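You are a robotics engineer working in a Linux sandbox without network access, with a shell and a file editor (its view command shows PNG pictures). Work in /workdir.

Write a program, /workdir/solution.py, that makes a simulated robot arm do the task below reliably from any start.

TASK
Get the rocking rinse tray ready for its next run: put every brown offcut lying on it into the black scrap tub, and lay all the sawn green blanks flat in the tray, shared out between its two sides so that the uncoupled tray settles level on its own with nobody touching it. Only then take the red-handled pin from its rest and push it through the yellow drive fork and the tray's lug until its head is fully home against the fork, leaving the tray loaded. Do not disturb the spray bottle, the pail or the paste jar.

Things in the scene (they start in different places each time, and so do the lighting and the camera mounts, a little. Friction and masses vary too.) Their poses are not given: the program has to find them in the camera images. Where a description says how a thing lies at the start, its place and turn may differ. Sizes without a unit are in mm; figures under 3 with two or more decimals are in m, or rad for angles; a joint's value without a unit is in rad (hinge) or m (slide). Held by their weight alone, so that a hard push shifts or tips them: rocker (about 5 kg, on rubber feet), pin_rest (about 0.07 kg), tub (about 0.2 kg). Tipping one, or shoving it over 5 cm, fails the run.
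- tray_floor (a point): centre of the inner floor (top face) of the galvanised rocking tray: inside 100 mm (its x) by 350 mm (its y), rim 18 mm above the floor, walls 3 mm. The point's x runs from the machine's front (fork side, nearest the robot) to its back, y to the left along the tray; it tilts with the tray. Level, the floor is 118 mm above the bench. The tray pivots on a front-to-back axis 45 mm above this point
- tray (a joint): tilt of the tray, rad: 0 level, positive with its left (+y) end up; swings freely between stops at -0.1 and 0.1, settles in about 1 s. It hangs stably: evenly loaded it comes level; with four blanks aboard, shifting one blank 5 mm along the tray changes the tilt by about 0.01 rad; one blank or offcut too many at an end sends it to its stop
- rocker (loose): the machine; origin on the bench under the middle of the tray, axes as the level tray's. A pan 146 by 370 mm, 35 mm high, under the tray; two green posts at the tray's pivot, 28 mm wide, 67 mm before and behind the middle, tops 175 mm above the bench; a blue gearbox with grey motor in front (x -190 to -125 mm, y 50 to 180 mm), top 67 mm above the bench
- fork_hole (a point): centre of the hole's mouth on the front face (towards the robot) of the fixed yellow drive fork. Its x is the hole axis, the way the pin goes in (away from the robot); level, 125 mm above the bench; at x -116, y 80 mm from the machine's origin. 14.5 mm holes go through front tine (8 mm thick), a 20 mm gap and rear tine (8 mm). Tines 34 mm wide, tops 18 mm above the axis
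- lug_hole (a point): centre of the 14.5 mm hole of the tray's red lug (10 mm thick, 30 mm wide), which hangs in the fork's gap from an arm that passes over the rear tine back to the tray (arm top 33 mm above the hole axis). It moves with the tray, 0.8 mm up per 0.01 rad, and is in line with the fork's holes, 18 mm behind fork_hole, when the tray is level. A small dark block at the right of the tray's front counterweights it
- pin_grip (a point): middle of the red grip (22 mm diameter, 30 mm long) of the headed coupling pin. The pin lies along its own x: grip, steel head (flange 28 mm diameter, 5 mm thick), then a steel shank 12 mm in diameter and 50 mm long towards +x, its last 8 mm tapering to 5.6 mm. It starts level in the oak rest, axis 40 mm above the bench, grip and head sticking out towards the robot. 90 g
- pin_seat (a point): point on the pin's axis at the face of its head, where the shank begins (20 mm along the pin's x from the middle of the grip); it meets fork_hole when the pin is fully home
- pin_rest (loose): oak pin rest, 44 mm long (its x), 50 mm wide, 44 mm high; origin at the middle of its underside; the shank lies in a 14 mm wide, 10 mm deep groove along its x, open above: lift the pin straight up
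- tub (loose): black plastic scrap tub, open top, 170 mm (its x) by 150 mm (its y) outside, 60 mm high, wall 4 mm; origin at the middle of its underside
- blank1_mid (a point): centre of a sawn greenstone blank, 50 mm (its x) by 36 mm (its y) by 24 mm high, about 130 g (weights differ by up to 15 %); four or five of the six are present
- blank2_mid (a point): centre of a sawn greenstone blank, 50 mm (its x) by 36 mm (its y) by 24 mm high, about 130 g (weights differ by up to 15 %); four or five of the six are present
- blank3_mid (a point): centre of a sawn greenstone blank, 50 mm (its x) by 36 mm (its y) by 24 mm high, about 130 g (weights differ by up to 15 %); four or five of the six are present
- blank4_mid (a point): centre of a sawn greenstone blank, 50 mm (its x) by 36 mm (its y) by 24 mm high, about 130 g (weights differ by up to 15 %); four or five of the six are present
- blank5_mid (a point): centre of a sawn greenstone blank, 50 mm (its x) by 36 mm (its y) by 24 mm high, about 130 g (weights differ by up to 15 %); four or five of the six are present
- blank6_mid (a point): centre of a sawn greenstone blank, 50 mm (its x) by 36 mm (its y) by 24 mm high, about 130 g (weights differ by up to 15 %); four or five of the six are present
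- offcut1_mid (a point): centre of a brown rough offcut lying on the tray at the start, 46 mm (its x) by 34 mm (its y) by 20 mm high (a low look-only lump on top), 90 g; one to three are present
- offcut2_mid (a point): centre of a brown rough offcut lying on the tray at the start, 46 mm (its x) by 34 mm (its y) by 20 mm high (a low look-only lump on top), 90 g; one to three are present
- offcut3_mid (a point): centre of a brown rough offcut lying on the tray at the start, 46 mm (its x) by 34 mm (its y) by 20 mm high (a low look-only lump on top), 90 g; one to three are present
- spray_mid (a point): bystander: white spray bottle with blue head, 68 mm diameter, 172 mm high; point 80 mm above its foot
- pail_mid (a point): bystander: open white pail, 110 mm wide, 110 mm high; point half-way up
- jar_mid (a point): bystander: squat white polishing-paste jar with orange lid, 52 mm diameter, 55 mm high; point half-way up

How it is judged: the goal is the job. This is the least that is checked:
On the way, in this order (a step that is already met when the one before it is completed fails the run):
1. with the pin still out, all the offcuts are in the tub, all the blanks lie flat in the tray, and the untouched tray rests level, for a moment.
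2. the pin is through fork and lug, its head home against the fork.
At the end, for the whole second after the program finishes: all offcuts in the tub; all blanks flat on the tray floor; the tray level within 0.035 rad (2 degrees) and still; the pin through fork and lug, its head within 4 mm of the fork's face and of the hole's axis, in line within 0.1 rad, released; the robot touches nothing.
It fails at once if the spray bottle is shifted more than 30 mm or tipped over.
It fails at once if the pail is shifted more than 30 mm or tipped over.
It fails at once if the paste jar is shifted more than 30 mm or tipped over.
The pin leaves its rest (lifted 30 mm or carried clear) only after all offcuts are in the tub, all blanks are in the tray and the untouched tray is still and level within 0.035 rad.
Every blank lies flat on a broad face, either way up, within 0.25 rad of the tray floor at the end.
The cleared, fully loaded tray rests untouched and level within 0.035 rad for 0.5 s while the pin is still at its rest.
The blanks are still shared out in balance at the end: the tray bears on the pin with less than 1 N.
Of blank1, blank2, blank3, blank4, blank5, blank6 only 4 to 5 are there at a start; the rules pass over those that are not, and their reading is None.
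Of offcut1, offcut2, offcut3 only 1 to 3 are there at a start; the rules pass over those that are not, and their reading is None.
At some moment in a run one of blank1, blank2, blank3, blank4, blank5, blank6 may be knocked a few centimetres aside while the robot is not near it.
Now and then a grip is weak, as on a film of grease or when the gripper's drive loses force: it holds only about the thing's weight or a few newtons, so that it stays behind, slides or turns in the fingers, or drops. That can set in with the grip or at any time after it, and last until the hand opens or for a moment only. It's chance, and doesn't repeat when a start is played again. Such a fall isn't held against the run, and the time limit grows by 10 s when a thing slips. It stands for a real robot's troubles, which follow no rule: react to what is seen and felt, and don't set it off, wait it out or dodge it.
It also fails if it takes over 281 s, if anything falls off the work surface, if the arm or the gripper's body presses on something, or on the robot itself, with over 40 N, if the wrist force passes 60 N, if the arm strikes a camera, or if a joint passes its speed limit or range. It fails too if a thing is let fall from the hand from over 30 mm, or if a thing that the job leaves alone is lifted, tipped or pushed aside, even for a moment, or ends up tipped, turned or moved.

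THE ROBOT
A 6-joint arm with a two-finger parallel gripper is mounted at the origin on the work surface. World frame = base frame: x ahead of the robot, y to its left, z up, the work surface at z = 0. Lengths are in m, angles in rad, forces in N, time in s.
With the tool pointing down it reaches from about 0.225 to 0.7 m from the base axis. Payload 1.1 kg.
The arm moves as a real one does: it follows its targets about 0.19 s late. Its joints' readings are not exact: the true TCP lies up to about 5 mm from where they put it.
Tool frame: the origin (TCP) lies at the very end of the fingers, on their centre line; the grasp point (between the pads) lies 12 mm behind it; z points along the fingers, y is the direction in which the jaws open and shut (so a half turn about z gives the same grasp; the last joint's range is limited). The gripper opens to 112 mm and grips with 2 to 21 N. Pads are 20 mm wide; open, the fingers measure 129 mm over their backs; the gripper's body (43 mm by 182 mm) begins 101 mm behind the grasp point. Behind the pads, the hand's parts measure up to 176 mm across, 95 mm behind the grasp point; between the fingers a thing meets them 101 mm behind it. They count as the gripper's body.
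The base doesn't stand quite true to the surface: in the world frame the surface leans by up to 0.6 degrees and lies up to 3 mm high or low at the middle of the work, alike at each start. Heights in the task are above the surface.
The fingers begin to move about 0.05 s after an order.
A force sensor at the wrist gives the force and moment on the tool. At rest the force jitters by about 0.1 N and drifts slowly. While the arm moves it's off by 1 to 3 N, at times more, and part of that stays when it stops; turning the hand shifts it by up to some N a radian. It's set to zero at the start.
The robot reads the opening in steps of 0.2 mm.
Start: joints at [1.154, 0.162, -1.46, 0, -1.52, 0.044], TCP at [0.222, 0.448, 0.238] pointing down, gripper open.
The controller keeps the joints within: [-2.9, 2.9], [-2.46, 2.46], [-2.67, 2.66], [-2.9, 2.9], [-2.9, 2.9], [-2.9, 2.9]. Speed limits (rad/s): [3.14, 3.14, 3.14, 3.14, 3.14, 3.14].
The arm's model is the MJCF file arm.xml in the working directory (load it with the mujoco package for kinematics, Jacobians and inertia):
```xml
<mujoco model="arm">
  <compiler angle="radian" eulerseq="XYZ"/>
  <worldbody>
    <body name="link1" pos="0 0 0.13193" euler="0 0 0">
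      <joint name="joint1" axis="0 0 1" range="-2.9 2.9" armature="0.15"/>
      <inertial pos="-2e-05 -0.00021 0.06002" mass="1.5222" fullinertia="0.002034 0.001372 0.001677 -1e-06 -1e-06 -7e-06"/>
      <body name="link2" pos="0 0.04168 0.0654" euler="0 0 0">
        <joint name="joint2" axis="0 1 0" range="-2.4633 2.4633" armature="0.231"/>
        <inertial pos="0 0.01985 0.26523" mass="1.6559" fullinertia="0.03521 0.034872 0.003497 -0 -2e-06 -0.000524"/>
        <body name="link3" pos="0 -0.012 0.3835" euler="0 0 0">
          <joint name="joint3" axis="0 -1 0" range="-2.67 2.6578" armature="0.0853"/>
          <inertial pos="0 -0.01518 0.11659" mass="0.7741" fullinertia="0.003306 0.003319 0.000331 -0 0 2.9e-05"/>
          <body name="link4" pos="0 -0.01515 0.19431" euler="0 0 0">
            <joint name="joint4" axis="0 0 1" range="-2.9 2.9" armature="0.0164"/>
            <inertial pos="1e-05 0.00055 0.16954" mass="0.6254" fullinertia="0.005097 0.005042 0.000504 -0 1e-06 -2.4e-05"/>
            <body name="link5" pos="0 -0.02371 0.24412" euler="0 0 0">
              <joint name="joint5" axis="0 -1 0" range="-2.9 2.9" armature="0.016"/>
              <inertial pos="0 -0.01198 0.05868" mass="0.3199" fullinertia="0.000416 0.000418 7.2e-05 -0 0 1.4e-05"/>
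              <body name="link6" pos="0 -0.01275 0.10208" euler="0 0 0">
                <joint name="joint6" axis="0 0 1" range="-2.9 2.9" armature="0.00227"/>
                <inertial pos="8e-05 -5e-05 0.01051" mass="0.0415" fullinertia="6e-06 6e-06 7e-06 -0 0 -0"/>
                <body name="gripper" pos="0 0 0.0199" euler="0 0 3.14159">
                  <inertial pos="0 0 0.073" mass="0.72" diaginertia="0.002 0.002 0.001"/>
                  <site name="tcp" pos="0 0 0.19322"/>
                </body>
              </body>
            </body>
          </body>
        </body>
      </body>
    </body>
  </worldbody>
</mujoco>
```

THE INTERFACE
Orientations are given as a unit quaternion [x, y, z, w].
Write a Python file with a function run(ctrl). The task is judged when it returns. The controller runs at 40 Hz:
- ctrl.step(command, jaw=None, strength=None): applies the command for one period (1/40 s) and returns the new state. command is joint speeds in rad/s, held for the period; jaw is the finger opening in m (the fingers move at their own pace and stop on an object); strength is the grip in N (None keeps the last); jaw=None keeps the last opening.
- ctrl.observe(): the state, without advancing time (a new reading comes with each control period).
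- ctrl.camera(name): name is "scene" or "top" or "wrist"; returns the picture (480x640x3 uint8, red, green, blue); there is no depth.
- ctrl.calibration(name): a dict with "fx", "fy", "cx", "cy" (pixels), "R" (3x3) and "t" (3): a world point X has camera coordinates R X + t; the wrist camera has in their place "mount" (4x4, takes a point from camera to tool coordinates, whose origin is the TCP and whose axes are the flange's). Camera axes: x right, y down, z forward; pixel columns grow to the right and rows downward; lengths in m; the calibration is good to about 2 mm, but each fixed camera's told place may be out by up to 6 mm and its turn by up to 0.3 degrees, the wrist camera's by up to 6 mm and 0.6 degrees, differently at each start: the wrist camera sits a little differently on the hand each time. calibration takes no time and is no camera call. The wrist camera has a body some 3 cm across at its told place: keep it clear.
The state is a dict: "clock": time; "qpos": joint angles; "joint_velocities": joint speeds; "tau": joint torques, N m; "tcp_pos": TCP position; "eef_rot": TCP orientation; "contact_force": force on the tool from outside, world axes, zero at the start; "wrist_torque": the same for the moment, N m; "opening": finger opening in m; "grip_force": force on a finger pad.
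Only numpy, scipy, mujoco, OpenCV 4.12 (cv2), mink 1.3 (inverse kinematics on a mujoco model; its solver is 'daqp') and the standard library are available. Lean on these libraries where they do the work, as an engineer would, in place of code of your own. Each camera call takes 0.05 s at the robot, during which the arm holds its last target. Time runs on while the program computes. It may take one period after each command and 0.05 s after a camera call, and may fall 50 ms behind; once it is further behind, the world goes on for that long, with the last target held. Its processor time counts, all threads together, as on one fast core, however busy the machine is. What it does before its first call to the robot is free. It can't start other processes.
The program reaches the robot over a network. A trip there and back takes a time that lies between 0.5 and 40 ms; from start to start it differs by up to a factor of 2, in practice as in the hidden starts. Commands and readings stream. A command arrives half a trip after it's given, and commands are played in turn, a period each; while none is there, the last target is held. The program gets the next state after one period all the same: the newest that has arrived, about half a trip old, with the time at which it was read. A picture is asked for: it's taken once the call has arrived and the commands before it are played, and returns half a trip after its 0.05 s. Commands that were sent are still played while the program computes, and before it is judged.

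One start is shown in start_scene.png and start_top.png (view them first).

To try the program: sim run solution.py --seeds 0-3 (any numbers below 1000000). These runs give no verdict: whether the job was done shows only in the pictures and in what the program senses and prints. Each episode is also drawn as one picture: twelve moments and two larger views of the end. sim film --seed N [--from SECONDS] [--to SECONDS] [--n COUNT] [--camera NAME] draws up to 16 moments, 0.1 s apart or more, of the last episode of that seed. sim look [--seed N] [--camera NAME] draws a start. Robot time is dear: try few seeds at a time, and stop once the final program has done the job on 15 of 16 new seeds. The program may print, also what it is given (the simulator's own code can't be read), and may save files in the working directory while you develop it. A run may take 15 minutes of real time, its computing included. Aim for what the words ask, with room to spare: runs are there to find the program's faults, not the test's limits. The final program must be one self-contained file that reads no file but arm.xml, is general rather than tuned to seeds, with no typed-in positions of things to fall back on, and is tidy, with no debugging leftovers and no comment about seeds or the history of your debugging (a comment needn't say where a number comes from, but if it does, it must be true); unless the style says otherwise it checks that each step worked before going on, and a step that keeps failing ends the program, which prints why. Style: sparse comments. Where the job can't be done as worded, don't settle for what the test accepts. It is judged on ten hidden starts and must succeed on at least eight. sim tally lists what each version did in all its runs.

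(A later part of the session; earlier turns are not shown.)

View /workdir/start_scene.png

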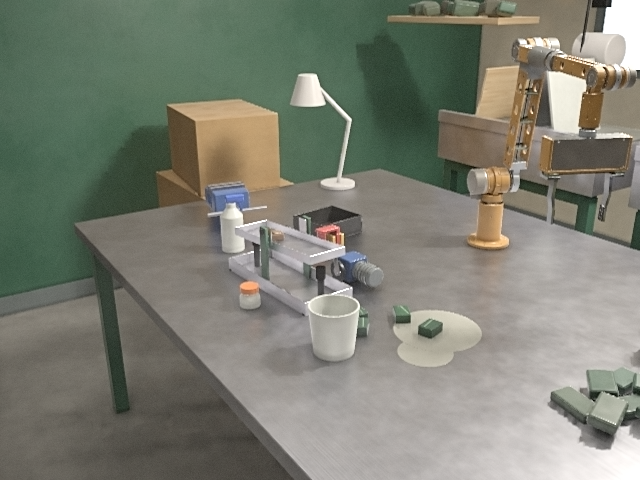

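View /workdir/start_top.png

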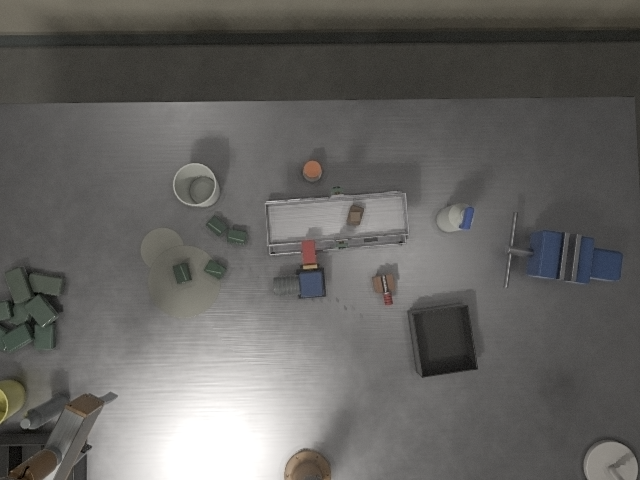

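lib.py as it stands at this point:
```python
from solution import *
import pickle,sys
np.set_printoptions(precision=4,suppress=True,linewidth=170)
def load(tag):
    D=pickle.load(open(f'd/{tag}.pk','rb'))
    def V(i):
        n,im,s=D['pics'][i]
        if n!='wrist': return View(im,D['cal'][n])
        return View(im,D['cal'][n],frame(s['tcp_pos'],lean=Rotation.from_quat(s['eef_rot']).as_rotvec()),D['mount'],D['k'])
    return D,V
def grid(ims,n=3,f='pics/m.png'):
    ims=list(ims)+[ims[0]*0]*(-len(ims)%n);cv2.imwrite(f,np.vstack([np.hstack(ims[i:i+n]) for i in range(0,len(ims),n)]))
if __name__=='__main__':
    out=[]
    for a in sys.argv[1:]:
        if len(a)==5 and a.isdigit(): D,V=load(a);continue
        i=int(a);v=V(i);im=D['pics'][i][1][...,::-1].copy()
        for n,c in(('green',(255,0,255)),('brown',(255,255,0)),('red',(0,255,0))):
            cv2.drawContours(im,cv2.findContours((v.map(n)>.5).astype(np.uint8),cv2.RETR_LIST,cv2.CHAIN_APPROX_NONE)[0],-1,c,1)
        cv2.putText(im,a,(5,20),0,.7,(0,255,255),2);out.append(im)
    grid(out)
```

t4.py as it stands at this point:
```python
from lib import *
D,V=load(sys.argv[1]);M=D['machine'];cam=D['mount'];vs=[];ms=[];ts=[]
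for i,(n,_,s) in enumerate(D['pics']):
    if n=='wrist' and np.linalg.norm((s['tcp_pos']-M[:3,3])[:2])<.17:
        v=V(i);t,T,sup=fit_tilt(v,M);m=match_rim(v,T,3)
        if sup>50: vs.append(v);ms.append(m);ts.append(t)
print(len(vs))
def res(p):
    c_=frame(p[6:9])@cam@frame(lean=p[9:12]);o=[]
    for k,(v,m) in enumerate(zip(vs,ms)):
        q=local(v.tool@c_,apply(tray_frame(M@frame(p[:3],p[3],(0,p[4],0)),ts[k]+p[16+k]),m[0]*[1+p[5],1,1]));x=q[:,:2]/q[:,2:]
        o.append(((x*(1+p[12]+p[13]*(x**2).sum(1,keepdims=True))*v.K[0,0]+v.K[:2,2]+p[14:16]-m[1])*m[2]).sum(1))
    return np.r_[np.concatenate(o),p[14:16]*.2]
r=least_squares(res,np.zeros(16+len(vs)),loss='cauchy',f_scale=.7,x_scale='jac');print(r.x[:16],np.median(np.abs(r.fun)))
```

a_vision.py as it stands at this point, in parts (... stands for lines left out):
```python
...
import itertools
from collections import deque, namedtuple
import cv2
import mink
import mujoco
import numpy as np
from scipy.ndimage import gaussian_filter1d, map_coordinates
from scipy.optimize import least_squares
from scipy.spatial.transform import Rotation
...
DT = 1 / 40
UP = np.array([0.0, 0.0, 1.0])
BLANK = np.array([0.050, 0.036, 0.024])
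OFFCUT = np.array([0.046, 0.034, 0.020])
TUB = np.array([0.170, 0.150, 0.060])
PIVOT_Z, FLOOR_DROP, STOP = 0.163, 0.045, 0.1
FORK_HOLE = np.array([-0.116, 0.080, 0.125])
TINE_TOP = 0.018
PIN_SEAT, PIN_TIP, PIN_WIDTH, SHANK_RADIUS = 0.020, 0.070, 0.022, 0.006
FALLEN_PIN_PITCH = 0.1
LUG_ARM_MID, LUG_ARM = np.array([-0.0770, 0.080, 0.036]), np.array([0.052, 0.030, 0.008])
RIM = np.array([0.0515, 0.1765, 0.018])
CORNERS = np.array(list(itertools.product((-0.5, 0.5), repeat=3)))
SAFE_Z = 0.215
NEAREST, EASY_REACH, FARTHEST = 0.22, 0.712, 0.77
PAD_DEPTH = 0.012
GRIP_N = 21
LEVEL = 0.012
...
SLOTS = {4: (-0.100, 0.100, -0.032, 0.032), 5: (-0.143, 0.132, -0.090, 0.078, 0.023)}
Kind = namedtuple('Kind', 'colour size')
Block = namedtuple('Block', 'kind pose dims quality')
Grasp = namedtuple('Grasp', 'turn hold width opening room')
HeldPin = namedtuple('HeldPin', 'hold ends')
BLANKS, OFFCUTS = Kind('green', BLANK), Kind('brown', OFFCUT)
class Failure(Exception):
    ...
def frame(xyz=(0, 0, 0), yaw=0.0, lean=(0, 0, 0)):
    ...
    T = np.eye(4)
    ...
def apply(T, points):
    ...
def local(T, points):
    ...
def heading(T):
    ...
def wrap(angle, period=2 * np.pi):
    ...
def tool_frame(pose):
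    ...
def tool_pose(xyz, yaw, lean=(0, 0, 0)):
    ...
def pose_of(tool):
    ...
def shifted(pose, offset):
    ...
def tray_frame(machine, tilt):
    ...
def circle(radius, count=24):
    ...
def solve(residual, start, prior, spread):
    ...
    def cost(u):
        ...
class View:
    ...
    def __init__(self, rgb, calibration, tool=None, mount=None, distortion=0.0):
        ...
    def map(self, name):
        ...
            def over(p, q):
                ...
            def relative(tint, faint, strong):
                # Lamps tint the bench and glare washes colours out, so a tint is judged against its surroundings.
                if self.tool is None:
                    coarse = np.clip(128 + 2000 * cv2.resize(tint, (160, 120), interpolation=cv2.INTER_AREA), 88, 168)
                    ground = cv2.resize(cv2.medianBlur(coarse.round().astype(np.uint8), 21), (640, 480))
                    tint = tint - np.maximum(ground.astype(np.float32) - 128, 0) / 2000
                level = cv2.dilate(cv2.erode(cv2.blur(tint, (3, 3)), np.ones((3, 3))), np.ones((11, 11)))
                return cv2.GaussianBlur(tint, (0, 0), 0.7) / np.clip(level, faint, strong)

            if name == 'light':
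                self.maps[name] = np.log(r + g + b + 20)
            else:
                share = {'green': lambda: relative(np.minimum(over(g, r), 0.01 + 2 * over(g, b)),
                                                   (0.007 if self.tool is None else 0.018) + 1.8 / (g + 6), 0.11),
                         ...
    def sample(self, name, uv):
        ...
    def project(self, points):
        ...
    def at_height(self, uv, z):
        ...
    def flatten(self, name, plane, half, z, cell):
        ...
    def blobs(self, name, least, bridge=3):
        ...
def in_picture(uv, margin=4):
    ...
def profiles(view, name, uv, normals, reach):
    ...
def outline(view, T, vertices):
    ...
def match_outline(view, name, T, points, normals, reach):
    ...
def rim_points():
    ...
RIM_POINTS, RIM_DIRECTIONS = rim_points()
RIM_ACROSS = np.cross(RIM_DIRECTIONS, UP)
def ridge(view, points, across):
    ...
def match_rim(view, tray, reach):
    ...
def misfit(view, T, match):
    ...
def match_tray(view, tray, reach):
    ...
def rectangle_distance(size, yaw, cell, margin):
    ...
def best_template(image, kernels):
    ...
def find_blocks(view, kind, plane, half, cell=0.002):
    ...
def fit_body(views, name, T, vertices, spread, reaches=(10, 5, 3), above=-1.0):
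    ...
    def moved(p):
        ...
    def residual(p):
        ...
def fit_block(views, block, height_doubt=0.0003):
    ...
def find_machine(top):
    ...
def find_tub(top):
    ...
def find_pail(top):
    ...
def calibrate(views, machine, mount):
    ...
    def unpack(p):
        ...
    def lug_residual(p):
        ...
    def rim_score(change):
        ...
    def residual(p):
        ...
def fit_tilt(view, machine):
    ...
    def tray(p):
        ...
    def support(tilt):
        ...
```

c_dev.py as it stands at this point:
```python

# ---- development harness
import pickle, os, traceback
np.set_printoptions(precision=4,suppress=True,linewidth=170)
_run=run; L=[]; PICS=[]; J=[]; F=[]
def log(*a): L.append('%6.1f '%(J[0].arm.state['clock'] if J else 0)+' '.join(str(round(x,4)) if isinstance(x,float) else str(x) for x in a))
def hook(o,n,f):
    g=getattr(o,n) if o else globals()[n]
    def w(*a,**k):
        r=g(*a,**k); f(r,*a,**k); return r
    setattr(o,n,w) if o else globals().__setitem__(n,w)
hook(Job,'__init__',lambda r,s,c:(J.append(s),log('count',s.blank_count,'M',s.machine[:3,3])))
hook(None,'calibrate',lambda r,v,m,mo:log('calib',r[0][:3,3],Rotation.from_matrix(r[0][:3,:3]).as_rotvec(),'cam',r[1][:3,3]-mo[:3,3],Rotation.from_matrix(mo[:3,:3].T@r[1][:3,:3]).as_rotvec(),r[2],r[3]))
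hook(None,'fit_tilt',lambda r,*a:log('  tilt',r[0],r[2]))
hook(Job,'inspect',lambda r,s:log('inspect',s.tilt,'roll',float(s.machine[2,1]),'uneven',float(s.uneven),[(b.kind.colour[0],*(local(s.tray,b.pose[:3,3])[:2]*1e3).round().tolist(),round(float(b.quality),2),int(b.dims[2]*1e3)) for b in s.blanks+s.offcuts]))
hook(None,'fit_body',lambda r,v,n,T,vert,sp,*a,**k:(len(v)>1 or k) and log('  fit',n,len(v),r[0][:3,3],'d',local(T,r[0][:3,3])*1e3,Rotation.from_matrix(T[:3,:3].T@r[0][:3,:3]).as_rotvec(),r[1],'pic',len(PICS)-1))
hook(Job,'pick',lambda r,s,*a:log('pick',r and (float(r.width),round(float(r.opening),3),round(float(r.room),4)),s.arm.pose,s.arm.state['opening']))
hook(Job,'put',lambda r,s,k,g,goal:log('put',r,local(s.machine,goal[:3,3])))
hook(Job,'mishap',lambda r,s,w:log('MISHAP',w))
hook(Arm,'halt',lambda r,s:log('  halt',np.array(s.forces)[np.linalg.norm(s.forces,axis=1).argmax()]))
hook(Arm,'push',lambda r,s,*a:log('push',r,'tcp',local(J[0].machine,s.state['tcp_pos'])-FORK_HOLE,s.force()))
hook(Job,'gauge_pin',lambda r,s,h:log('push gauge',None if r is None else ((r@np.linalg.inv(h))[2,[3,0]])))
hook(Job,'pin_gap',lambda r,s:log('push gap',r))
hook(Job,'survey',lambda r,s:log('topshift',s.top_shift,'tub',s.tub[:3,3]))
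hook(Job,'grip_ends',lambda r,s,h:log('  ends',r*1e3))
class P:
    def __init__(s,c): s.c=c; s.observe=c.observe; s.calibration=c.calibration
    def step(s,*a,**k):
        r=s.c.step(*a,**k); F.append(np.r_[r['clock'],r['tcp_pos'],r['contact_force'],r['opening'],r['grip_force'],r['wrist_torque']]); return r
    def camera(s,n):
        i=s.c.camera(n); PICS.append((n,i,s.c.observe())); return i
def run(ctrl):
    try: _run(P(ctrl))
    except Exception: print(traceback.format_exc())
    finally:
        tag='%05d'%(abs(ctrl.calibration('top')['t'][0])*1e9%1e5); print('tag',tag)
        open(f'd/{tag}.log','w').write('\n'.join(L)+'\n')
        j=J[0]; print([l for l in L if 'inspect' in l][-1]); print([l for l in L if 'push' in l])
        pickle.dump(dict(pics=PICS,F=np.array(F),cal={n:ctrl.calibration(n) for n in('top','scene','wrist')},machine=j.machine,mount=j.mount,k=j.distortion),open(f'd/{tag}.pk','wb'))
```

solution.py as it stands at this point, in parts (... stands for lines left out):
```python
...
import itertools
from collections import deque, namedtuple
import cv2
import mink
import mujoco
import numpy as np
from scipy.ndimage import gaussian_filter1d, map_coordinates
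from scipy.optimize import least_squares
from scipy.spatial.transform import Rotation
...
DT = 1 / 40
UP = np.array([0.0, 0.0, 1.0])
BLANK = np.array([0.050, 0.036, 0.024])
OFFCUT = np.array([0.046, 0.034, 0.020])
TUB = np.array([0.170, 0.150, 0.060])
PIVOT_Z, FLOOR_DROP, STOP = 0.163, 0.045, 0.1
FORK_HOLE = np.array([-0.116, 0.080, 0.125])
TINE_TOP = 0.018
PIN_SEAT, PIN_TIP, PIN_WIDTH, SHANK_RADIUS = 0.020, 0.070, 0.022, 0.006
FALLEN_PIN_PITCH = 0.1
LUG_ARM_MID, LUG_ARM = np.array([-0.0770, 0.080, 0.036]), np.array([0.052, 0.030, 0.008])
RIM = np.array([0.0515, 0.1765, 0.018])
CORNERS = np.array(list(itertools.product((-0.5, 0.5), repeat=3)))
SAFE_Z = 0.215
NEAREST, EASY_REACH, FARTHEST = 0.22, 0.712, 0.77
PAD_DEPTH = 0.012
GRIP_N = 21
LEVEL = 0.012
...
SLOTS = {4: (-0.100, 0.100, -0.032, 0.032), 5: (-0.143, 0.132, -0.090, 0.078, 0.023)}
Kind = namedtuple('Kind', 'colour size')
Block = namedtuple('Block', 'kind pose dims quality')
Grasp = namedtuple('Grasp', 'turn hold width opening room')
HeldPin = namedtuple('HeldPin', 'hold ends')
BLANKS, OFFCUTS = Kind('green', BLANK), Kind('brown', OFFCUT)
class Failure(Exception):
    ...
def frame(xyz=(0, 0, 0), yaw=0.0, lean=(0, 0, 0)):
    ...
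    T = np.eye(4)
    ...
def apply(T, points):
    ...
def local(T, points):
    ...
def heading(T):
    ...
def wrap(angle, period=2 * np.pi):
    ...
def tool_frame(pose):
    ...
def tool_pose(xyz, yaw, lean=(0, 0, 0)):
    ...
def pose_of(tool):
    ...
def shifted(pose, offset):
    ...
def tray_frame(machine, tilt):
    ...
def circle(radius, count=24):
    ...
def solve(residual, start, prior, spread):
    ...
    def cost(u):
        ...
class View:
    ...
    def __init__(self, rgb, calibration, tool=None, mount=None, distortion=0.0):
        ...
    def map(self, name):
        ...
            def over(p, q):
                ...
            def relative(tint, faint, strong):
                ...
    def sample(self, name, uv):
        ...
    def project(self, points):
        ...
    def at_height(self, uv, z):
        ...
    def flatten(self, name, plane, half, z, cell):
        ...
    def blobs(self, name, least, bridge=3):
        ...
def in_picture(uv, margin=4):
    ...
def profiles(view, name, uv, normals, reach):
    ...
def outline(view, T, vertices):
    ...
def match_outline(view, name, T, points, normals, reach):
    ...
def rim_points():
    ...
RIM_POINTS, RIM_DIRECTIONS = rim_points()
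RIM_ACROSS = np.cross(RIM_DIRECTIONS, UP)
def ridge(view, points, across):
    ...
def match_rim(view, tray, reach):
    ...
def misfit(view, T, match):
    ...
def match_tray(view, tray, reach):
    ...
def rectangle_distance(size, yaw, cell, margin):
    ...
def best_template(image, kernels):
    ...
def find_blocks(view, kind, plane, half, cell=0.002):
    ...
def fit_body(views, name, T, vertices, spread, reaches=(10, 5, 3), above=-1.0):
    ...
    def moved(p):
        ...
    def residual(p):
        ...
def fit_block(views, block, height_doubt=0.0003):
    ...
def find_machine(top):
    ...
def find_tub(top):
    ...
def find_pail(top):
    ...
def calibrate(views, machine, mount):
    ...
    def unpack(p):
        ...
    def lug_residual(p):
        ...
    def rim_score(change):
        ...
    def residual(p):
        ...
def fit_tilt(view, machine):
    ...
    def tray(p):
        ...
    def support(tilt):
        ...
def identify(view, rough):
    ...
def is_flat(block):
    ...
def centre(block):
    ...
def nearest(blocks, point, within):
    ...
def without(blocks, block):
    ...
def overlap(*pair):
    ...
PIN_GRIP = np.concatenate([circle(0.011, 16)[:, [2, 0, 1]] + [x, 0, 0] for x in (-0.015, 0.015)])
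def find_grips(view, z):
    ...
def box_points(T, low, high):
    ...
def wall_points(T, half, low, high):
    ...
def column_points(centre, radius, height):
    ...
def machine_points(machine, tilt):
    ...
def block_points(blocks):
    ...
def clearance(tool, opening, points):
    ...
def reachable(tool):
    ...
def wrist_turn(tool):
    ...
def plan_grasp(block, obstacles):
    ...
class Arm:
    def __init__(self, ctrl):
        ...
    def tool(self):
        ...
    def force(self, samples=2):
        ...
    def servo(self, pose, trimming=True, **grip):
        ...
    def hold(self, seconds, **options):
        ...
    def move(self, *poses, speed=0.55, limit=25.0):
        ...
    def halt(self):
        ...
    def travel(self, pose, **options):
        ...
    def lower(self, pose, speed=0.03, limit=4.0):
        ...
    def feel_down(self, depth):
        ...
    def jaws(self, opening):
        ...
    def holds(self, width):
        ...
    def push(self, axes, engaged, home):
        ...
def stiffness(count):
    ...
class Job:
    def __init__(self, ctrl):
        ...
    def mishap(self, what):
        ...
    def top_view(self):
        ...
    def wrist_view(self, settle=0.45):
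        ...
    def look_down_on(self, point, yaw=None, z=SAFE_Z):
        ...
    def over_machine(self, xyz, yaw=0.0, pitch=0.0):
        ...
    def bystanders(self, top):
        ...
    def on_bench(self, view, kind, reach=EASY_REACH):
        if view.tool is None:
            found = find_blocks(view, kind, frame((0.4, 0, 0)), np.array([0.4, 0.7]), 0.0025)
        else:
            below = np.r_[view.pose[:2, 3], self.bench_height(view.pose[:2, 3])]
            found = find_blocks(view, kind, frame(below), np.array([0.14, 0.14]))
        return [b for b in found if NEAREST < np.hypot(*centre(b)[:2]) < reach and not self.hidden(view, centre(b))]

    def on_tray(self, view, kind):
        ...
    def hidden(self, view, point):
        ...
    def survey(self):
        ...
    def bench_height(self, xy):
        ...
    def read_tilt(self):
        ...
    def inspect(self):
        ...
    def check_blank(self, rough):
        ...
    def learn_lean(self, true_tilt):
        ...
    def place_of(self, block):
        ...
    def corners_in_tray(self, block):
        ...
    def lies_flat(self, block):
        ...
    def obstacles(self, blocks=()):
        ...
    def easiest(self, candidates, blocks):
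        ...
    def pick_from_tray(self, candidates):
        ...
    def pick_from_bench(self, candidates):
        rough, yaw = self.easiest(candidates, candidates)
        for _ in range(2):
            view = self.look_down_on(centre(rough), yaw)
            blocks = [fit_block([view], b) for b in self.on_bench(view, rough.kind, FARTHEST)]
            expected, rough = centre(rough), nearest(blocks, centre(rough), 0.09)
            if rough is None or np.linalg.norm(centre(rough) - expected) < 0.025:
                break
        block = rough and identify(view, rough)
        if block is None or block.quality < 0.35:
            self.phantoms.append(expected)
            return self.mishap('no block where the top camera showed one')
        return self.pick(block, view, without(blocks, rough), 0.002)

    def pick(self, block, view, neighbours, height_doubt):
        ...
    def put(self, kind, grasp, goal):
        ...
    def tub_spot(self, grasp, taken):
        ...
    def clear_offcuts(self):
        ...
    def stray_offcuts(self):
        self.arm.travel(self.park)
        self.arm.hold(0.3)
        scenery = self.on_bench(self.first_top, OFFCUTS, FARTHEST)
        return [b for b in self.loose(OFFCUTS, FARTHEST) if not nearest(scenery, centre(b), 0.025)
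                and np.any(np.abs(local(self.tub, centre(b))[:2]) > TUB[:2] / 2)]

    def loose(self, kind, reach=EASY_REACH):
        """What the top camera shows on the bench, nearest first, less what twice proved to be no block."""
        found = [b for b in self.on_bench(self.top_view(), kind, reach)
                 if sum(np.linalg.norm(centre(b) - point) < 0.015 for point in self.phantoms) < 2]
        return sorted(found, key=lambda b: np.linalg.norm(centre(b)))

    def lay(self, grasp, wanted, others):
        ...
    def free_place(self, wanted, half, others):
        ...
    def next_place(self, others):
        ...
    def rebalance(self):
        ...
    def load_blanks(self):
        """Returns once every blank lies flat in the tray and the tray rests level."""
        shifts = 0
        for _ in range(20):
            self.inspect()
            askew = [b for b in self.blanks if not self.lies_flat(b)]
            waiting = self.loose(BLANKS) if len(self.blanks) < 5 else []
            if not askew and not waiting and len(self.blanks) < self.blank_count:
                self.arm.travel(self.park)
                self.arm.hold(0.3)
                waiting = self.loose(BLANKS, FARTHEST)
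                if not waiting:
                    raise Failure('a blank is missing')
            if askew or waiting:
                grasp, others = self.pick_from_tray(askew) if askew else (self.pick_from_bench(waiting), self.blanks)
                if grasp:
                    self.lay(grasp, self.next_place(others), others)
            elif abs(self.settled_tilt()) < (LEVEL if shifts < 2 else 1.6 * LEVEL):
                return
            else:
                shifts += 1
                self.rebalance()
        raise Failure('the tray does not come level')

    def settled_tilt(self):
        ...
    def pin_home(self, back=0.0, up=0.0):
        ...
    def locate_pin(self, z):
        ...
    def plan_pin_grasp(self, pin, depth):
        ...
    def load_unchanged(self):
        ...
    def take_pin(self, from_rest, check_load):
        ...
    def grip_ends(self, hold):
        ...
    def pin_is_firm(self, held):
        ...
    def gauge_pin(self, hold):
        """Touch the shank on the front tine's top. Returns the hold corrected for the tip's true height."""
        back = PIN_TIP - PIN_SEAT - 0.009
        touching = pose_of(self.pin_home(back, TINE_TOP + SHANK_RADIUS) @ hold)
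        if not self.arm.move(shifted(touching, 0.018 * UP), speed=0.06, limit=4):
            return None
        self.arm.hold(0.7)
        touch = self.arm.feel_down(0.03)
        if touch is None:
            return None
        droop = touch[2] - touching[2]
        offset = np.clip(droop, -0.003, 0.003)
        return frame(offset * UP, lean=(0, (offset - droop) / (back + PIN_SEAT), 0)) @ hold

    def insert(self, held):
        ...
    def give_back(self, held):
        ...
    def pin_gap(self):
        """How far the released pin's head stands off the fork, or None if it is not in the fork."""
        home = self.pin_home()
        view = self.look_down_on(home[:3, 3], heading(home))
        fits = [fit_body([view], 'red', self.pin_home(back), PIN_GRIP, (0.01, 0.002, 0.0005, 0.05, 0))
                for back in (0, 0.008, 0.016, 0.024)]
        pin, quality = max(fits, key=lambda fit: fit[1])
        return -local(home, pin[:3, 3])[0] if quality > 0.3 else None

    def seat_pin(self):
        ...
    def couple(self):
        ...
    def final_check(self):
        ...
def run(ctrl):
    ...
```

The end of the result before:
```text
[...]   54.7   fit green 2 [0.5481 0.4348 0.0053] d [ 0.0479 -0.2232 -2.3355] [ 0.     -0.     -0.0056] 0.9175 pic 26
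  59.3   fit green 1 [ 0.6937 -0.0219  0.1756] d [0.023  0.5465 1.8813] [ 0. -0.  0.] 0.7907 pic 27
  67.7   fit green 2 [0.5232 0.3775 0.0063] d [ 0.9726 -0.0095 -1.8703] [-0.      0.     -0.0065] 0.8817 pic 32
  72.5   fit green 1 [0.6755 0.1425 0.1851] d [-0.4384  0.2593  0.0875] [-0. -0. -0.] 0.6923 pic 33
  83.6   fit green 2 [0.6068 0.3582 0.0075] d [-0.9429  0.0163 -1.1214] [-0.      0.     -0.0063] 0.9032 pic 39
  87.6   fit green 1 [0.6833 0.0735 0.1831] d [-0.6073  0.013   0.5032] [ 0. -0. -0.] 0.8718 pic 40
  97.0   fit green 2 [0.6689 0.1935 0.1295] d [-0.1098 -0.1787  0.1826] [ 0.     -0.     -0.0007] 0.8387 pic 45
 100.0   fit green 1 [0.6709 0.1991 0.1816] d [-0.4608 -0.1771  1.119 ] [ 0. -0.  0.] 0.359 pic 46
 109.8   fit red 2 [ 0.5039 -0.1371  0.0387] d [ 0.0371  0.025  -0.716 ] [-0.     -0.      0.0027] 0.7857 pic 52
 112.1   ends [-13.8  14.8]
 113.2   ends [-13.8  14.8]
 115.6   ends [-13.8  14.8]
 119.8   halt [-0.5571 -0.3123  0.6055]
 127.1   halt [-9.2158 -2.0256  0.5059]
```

```bash
cd /workdir; python3 lib.py 02628 43 44 1 2 3 4 22 39 42895 53; for t in 02628 42895 44160 66177 55180 51616; do python3 t4.py $t; done
```

View /workdir/pics/m.png

```text
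24
[ 0.0026  0.0004  0.0004  0.0076 -0.0152 -0.0026 -0.0008 -0.0018  0.0033 -0.0007  0.0049 -0.0068 -0.0055  0.0016 -1.3492  1.0066] 0.3897331526889397
29
[ 0.002  -0.0002 -0.0003  0.0073 -0.0114 -0.0027  0.0004 -0.0009 -0.0005 -0.0043  0.0043 -0.0059  0.003  -0.0034 -0.1277  1.8007] 0.26178747637523586
26
[ 0.0016  0.0008 -0.0003  0.0055 -0.0086 -0.0015  0.0005 -0.0001  0.0005  0.0004 -0.0016 -0.0053  0.0039  0.0015 -1.1522 -0.3744] 0.3564407051445693
30
[ 0.0016 -0.0003  0.0005  0.008  -0.0083 -0.0024 -0.0016  0.0008 -0.0005 -0.0005  0.0052 -0.0067  0.0002  0.0005  2.4016  2.8871] 0.2418039325732849
22
[ 0.0009 -0.0004 -0.0001  0.0055 -0.0047 -0.006   0.0005 -0.0017 -0.0043 -0.0028  0.0029 -0.0035  0.0187  0.0034 -1.558   2.7661] 0.2960519851644524
24
[ 0.0011 -0.0002 -0.0008  0.0035 -0.0068 -0.006   0.0016 -0.0013 -0.0012 -0.0031  0.0024 -0.0024  0.0113  0.0017 -0.9121 -0.0132] 0.32517355604983395
```

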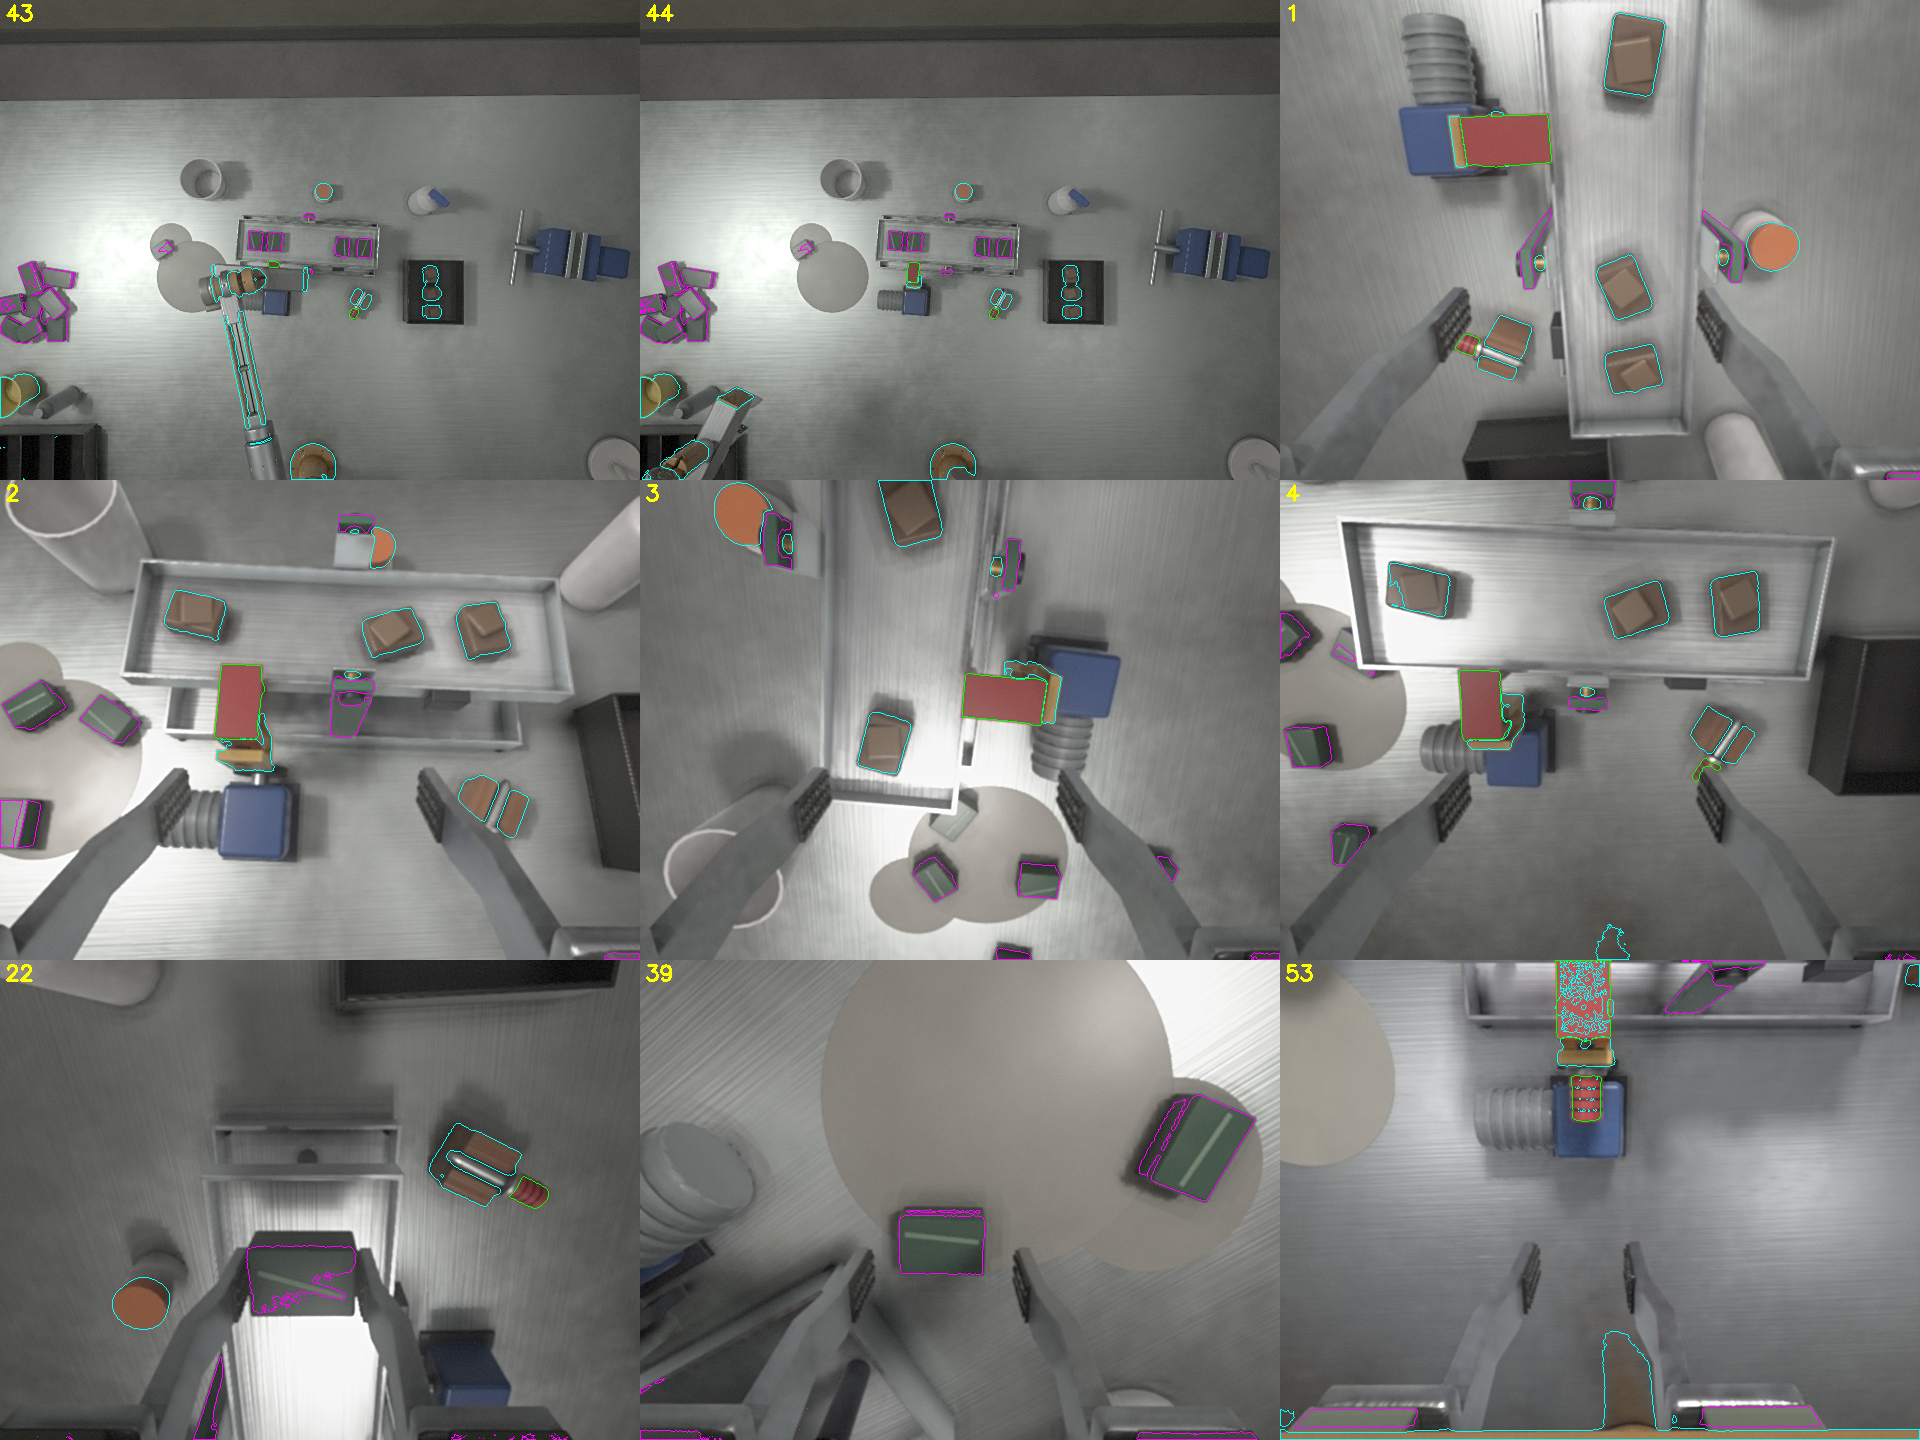

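```bash
cd /workdir; cat > ed.py <<'E'
class F:
    def __init__(s,n): s.n=n; s.s=open(n).read()
    def rep(s,a,b):
        assert a in s.s,a
        s.s=s.s.replace(a,b); open(s.n,'w').write(s.s)
    def span(s,a,b,new):
        i=s.s.index(a);j=s.s.index(b,i);s.s=s.s[:i]+new+s.s[j:]; open(s.n,'w').write(s.s)
A,B,C=F('a_vision.py'),F('b_rest.py'),F('c_dev.py')
E
python3 - <<'E'
from ed import *
A.rep("(0.007 if self.tool is None else 0.018) + 1.8 / (g + 6)","(0.006 if self.tool is None else 0.015) + 1.5 / (g + 6)")
B.span("    def loose(","    def lay(",'''    def loose(self, view, kind, reach=EASY_REACH):
        """The blocks that a view shows on the bench, nearest first, less what twice proved to be none."""
        found = [b for b in self.on_bench(view, kind, reach)
                 if sum(np.linalg.norm(centre(b) - point) < 0.02 for point in self.phantoms) < 2]
        return sorted(found, key=lambda b: np.linalg.norm(centre(b)))

    def waiting_blanks(self):
        """Blanks still on the bench. Glare can hide one from the top camera, so the wrist camera looks too."""
        if len(self.blanks) >= max(SLOTS):
            return []
        found = self.loose(self.top_view(), BLANKS)
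        if not found:
            self.arm.travel(self.park)
            self.arm.hold(0.3)
            found = self.loose(self.top_view(), BLANKS)
        for bearing in np.linspace(0.9, -0.9, 5):
            if found:
                break
            view = self.look_down_on(apply(frame(yaw=bearing), (0.62, 0, 0)), z=0.27)
            found = [b for b in self.loose(view, BLANKS, FARTHEST) if identify(view, b).quality > 0.6]
        return found

''')
B.rep("self.loose(OFFCUTS, FARTHEST) if not nearest(scenery, centre(b), 0.025)\n                and","self.loose(self.top_view(), OFFCUTS, FARTHEST)\n                if not nearest(scenery, centre(b), 0.025)\n                and")
B.span("            waiting = self.loose(BLANKS) if","            if askew or waiting",'''            waiting = [] if askew else self.waiting_blanks()
            if not askew and not waiting and len(self.blanks) < max(SLOTS):
                self.inspect()
                askew = [b for b in self.blanks if not self.lies_flat(b)]
                if not askew and len(self.blanks) < self.blank_count:
                    raise Failure('a blank is missing')
''')
B.rep("np.array([0.14, 0.14])","np.array([0.25, 0.25])")
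B.rep("without(blocks, rough), 0.002)","without(blocks, rough), 0.0006)")
B.rep("feel_down(0.03)","feel_down(0.034)")
B.rep("        return -local(home, pin[:3, 3])[0] if quality > 0.3 else None","""        lug = self.tray @ frame(LUG_ARM_MID)
        lug_seen, _ = fit_body([view], 'red', lug, CORNERS * LUG_ARM, (0.001, 0.002, 0, 0, 0), (5, 3), above=0)
        return local(lug, lug_seen[:3, 3])[0] - local(home, pin[:3, 3])[0] if quality > 0.3 else None""")
C.rep("        r=s.c.step(*a,**k);","        k=fault(s,k); r=s.c.step(*a,**k);")
C.rep("class P:","def fault(s,k): return k\nclass P:")
E
sh mk; python3 - <<'E'
from lib import *
for t in ('42895','44160','66177','55180','51616'):
    D,V=load(t);j=Job.__new__(Job);j.machine=D['machine'];j.tray=tray_frame(j.machine,0);j.look_down_on=lambda *a:V(len(D['pics'])-2);print(j.pin_gap())
E
cat > f1.py <<'E'

PLAN={}; N={}
def pre(o,n,key,which,delay,kind):
    g=getattr(o,n)
    def w(s,*a,**k):
        if key(*a):
            N[id(w)]=N.get(id(w),0)+1
            if N[id(w)]==which: PLAN.update(t=s.arm.state['clock']+delay,kind=kind)
        return g(s,*a,**k)
    setattr(o,n,w)
def fault(s,k):
    if PLAN and F:
        t=F[-1][0]-PLAN['t']
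        if t>0.6: PLAN.clear(); log('FAULT end'); return dict(jaw=0.0,strength=21)
        if t>0: return dict(jaw=PLAN.setdefault('o',F[-1][7]+.004)) if PLAN['kind']=='drop' else dict(strength=2)
    return k
pre(Job,'put',lambda k,*a:k is OFFCUTS,1,1.35,'drop')
pre(Job,'put',lambda k,*a:k is BLANKS,1,1.1,'drop')
pre(Job,'put',lambda k,*a:k is BLANKS,4,1.9,'drop')
pre(Job,'insert',lambda *a:True,1,1.5,'drop')
E
cat dev.py f1.py > fault.py; rm d/*.log; sim run fault.py --seeds 13,2,3
```

```text
0.0019205415008273397
9.993830706478143e-05
0.0011041494082022032
0.0003769498753867392
0.0006910815882946588
seed 13: stopped at 151.66 s: the program stopped with an error, or used up its computing time (151.66 s, 5.62 s of it while the program computed)
  peaks (forces smoothed over 0.04 s; joint_speed as a share of its limit): {'wrist_N': 6.35, 'joint_speed': 0.67}
  printed:
    Traceback (most recent call last):
      File "/workdir/fault.py", line 1352, in run
        pickle.dump(dict(pics=PICS,F=np.array(F),cal={n:ctrl.calibration(n) for n in('top','scene','wrist')},machine=j.machine,mount=j.mount,k=j.distortion),open(f'd/{tag}.pk','wb'))
        ~~~~~~~~~~~^^^^^^^^^^^^^^^^^^^^^^^^^^^^^^^^^^^^^^^^^^^^^^^^^^^^^^^^^^^^^^^^^^^^^^^^^^^^^^^^^^^^^^^^^^^^^^^^^^^^^^^^^^^^^^^^^^^^^^^^^^^^^^^^^^^^^^^^^^^^^^^^^^^^^^^^^^^^^^^^^^^
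    OSError: [Errno 27] File too large
    53 s: a block slipped out of the fingers
    92 s: a block slipped out of the fingers
    109 s: no room to grasp a block
    116 s: no room to grasp a block
    123 s: no room to grasp a block
    130 s: no room to grasp a block
    137 s: no room to grasp a block
    144 s: no room to grasp a block
    152 s: no room to grasp a block
    Stopped: too many failed tries; the last: no room to grasp a block.
    tag 02628
     146.9 inspect 0.0985 roll -0.006 uneven -0.0087 [('g', -0.0, -143.0, 0.89, 24), ('g', -1.0, -88.0, 0.88, 24), ('g', -0.0, 130.0, 0.86, 24)]
    []
seed 2: stopped at 179.26 s: the program stopped with an error, or used up its computing time (179.26 s, 3.27 s of it while the program computed)
  peaks (forces smoothed over 0.04 s; joint_speed as a share of its limit): {'wrist_N': 8.85, 'joint_speed': 0.8}
  printed:
    Traceback (most recent call last):
      File "/workdir/fault.py", line 1352, in run
        pickle.dump(dict(pics=PICS,F=np.array(F),cal={n:ctrl.calibration(n) for n in('top','scene','wrist')},machine=j.machine,mount=j.mount,k=j.distortion),open(f'd/{tag}.pk','wb'))
        ~~~~~~~~~~~^^^^^^^^^^^^^^^^^^^^^^^^^^^^^^^^^^^^^^^^^^^^^^^^^^^^^^^^^^^^^^^^^^^^^^^^^^^^^^^^^^^^^^^^^^^^^^^^^^^^^^^^^^^^^^^^^^^^^^^^^^^^^^^^^^^^^^^^^^^^^^^^^^^^^^^^^^^^^^^^^^^
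    OSError: [Errno 27] File too large
    18 s: a block slipped out of the fingers
    37 s: a block slipped out of the fingers
    79 s: a block slipped out of the fingers
    136 s: the pin slipped in the fingers
    Done: 5 blanks aboard, tilt -0.001 rad, pin home.
    tag 63303
     179.1 inspect -0.0008 roll -0.0075 uneven 0.0111 [('g', 0.0, 65.0, 0.93, 24), ('g', 0.0, 8.0, 0.91, 24), ('g', 1.0, 130.0, 0.91, 24), ('g', 1.0, -86.0, 0.9, 24), ('g', -23.0, -128.0, 0.89, 24)]
    [' 169.5 push gauge [0.002 0.   ]', ' 176.1 push 0.0564 tcp [-0.0206 -0.0023 -0.0074] [-9.0779  1.207   0.4395]', ' 178.0 push gap 0.0008']
seed 3: ran (107.73 s, 6.52 s of it while the program computed)
  peaks (forces smoothed over 0.04 s; joint_speed as a share of its limit): {'wrist_N': 2.06, 'joint_speed': 0.68}
  printed:
    24 s: a block slipped out of the fingers
    35 s: no room to grasp a block
    44 s: no room to grasp a block
    55 s: no room to grasp a block
    65 s: no room to grasp a block
    76 s: no room to grasp a block
    86 s: no room to grasp a block
    96 s: no room to grasp a block
    106 s: no room to grasp a block
    Stopped: too many failed tries; the last: no room to grasp a block.
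    tag 56539
     100.3 inspect -0.0032 roll 0.0 uneven 0.1257 [('g', -39.0, -124.0, 0.32, 24)]
    []
seed 2 drawn, picture: /workdir/pics/film_13_2.png
seed 3 drawn, picture: /workdir/pics/film_13_3.png
seed 13 drawn, picture: /workdir/pics/film_13_13.png
3 run
```

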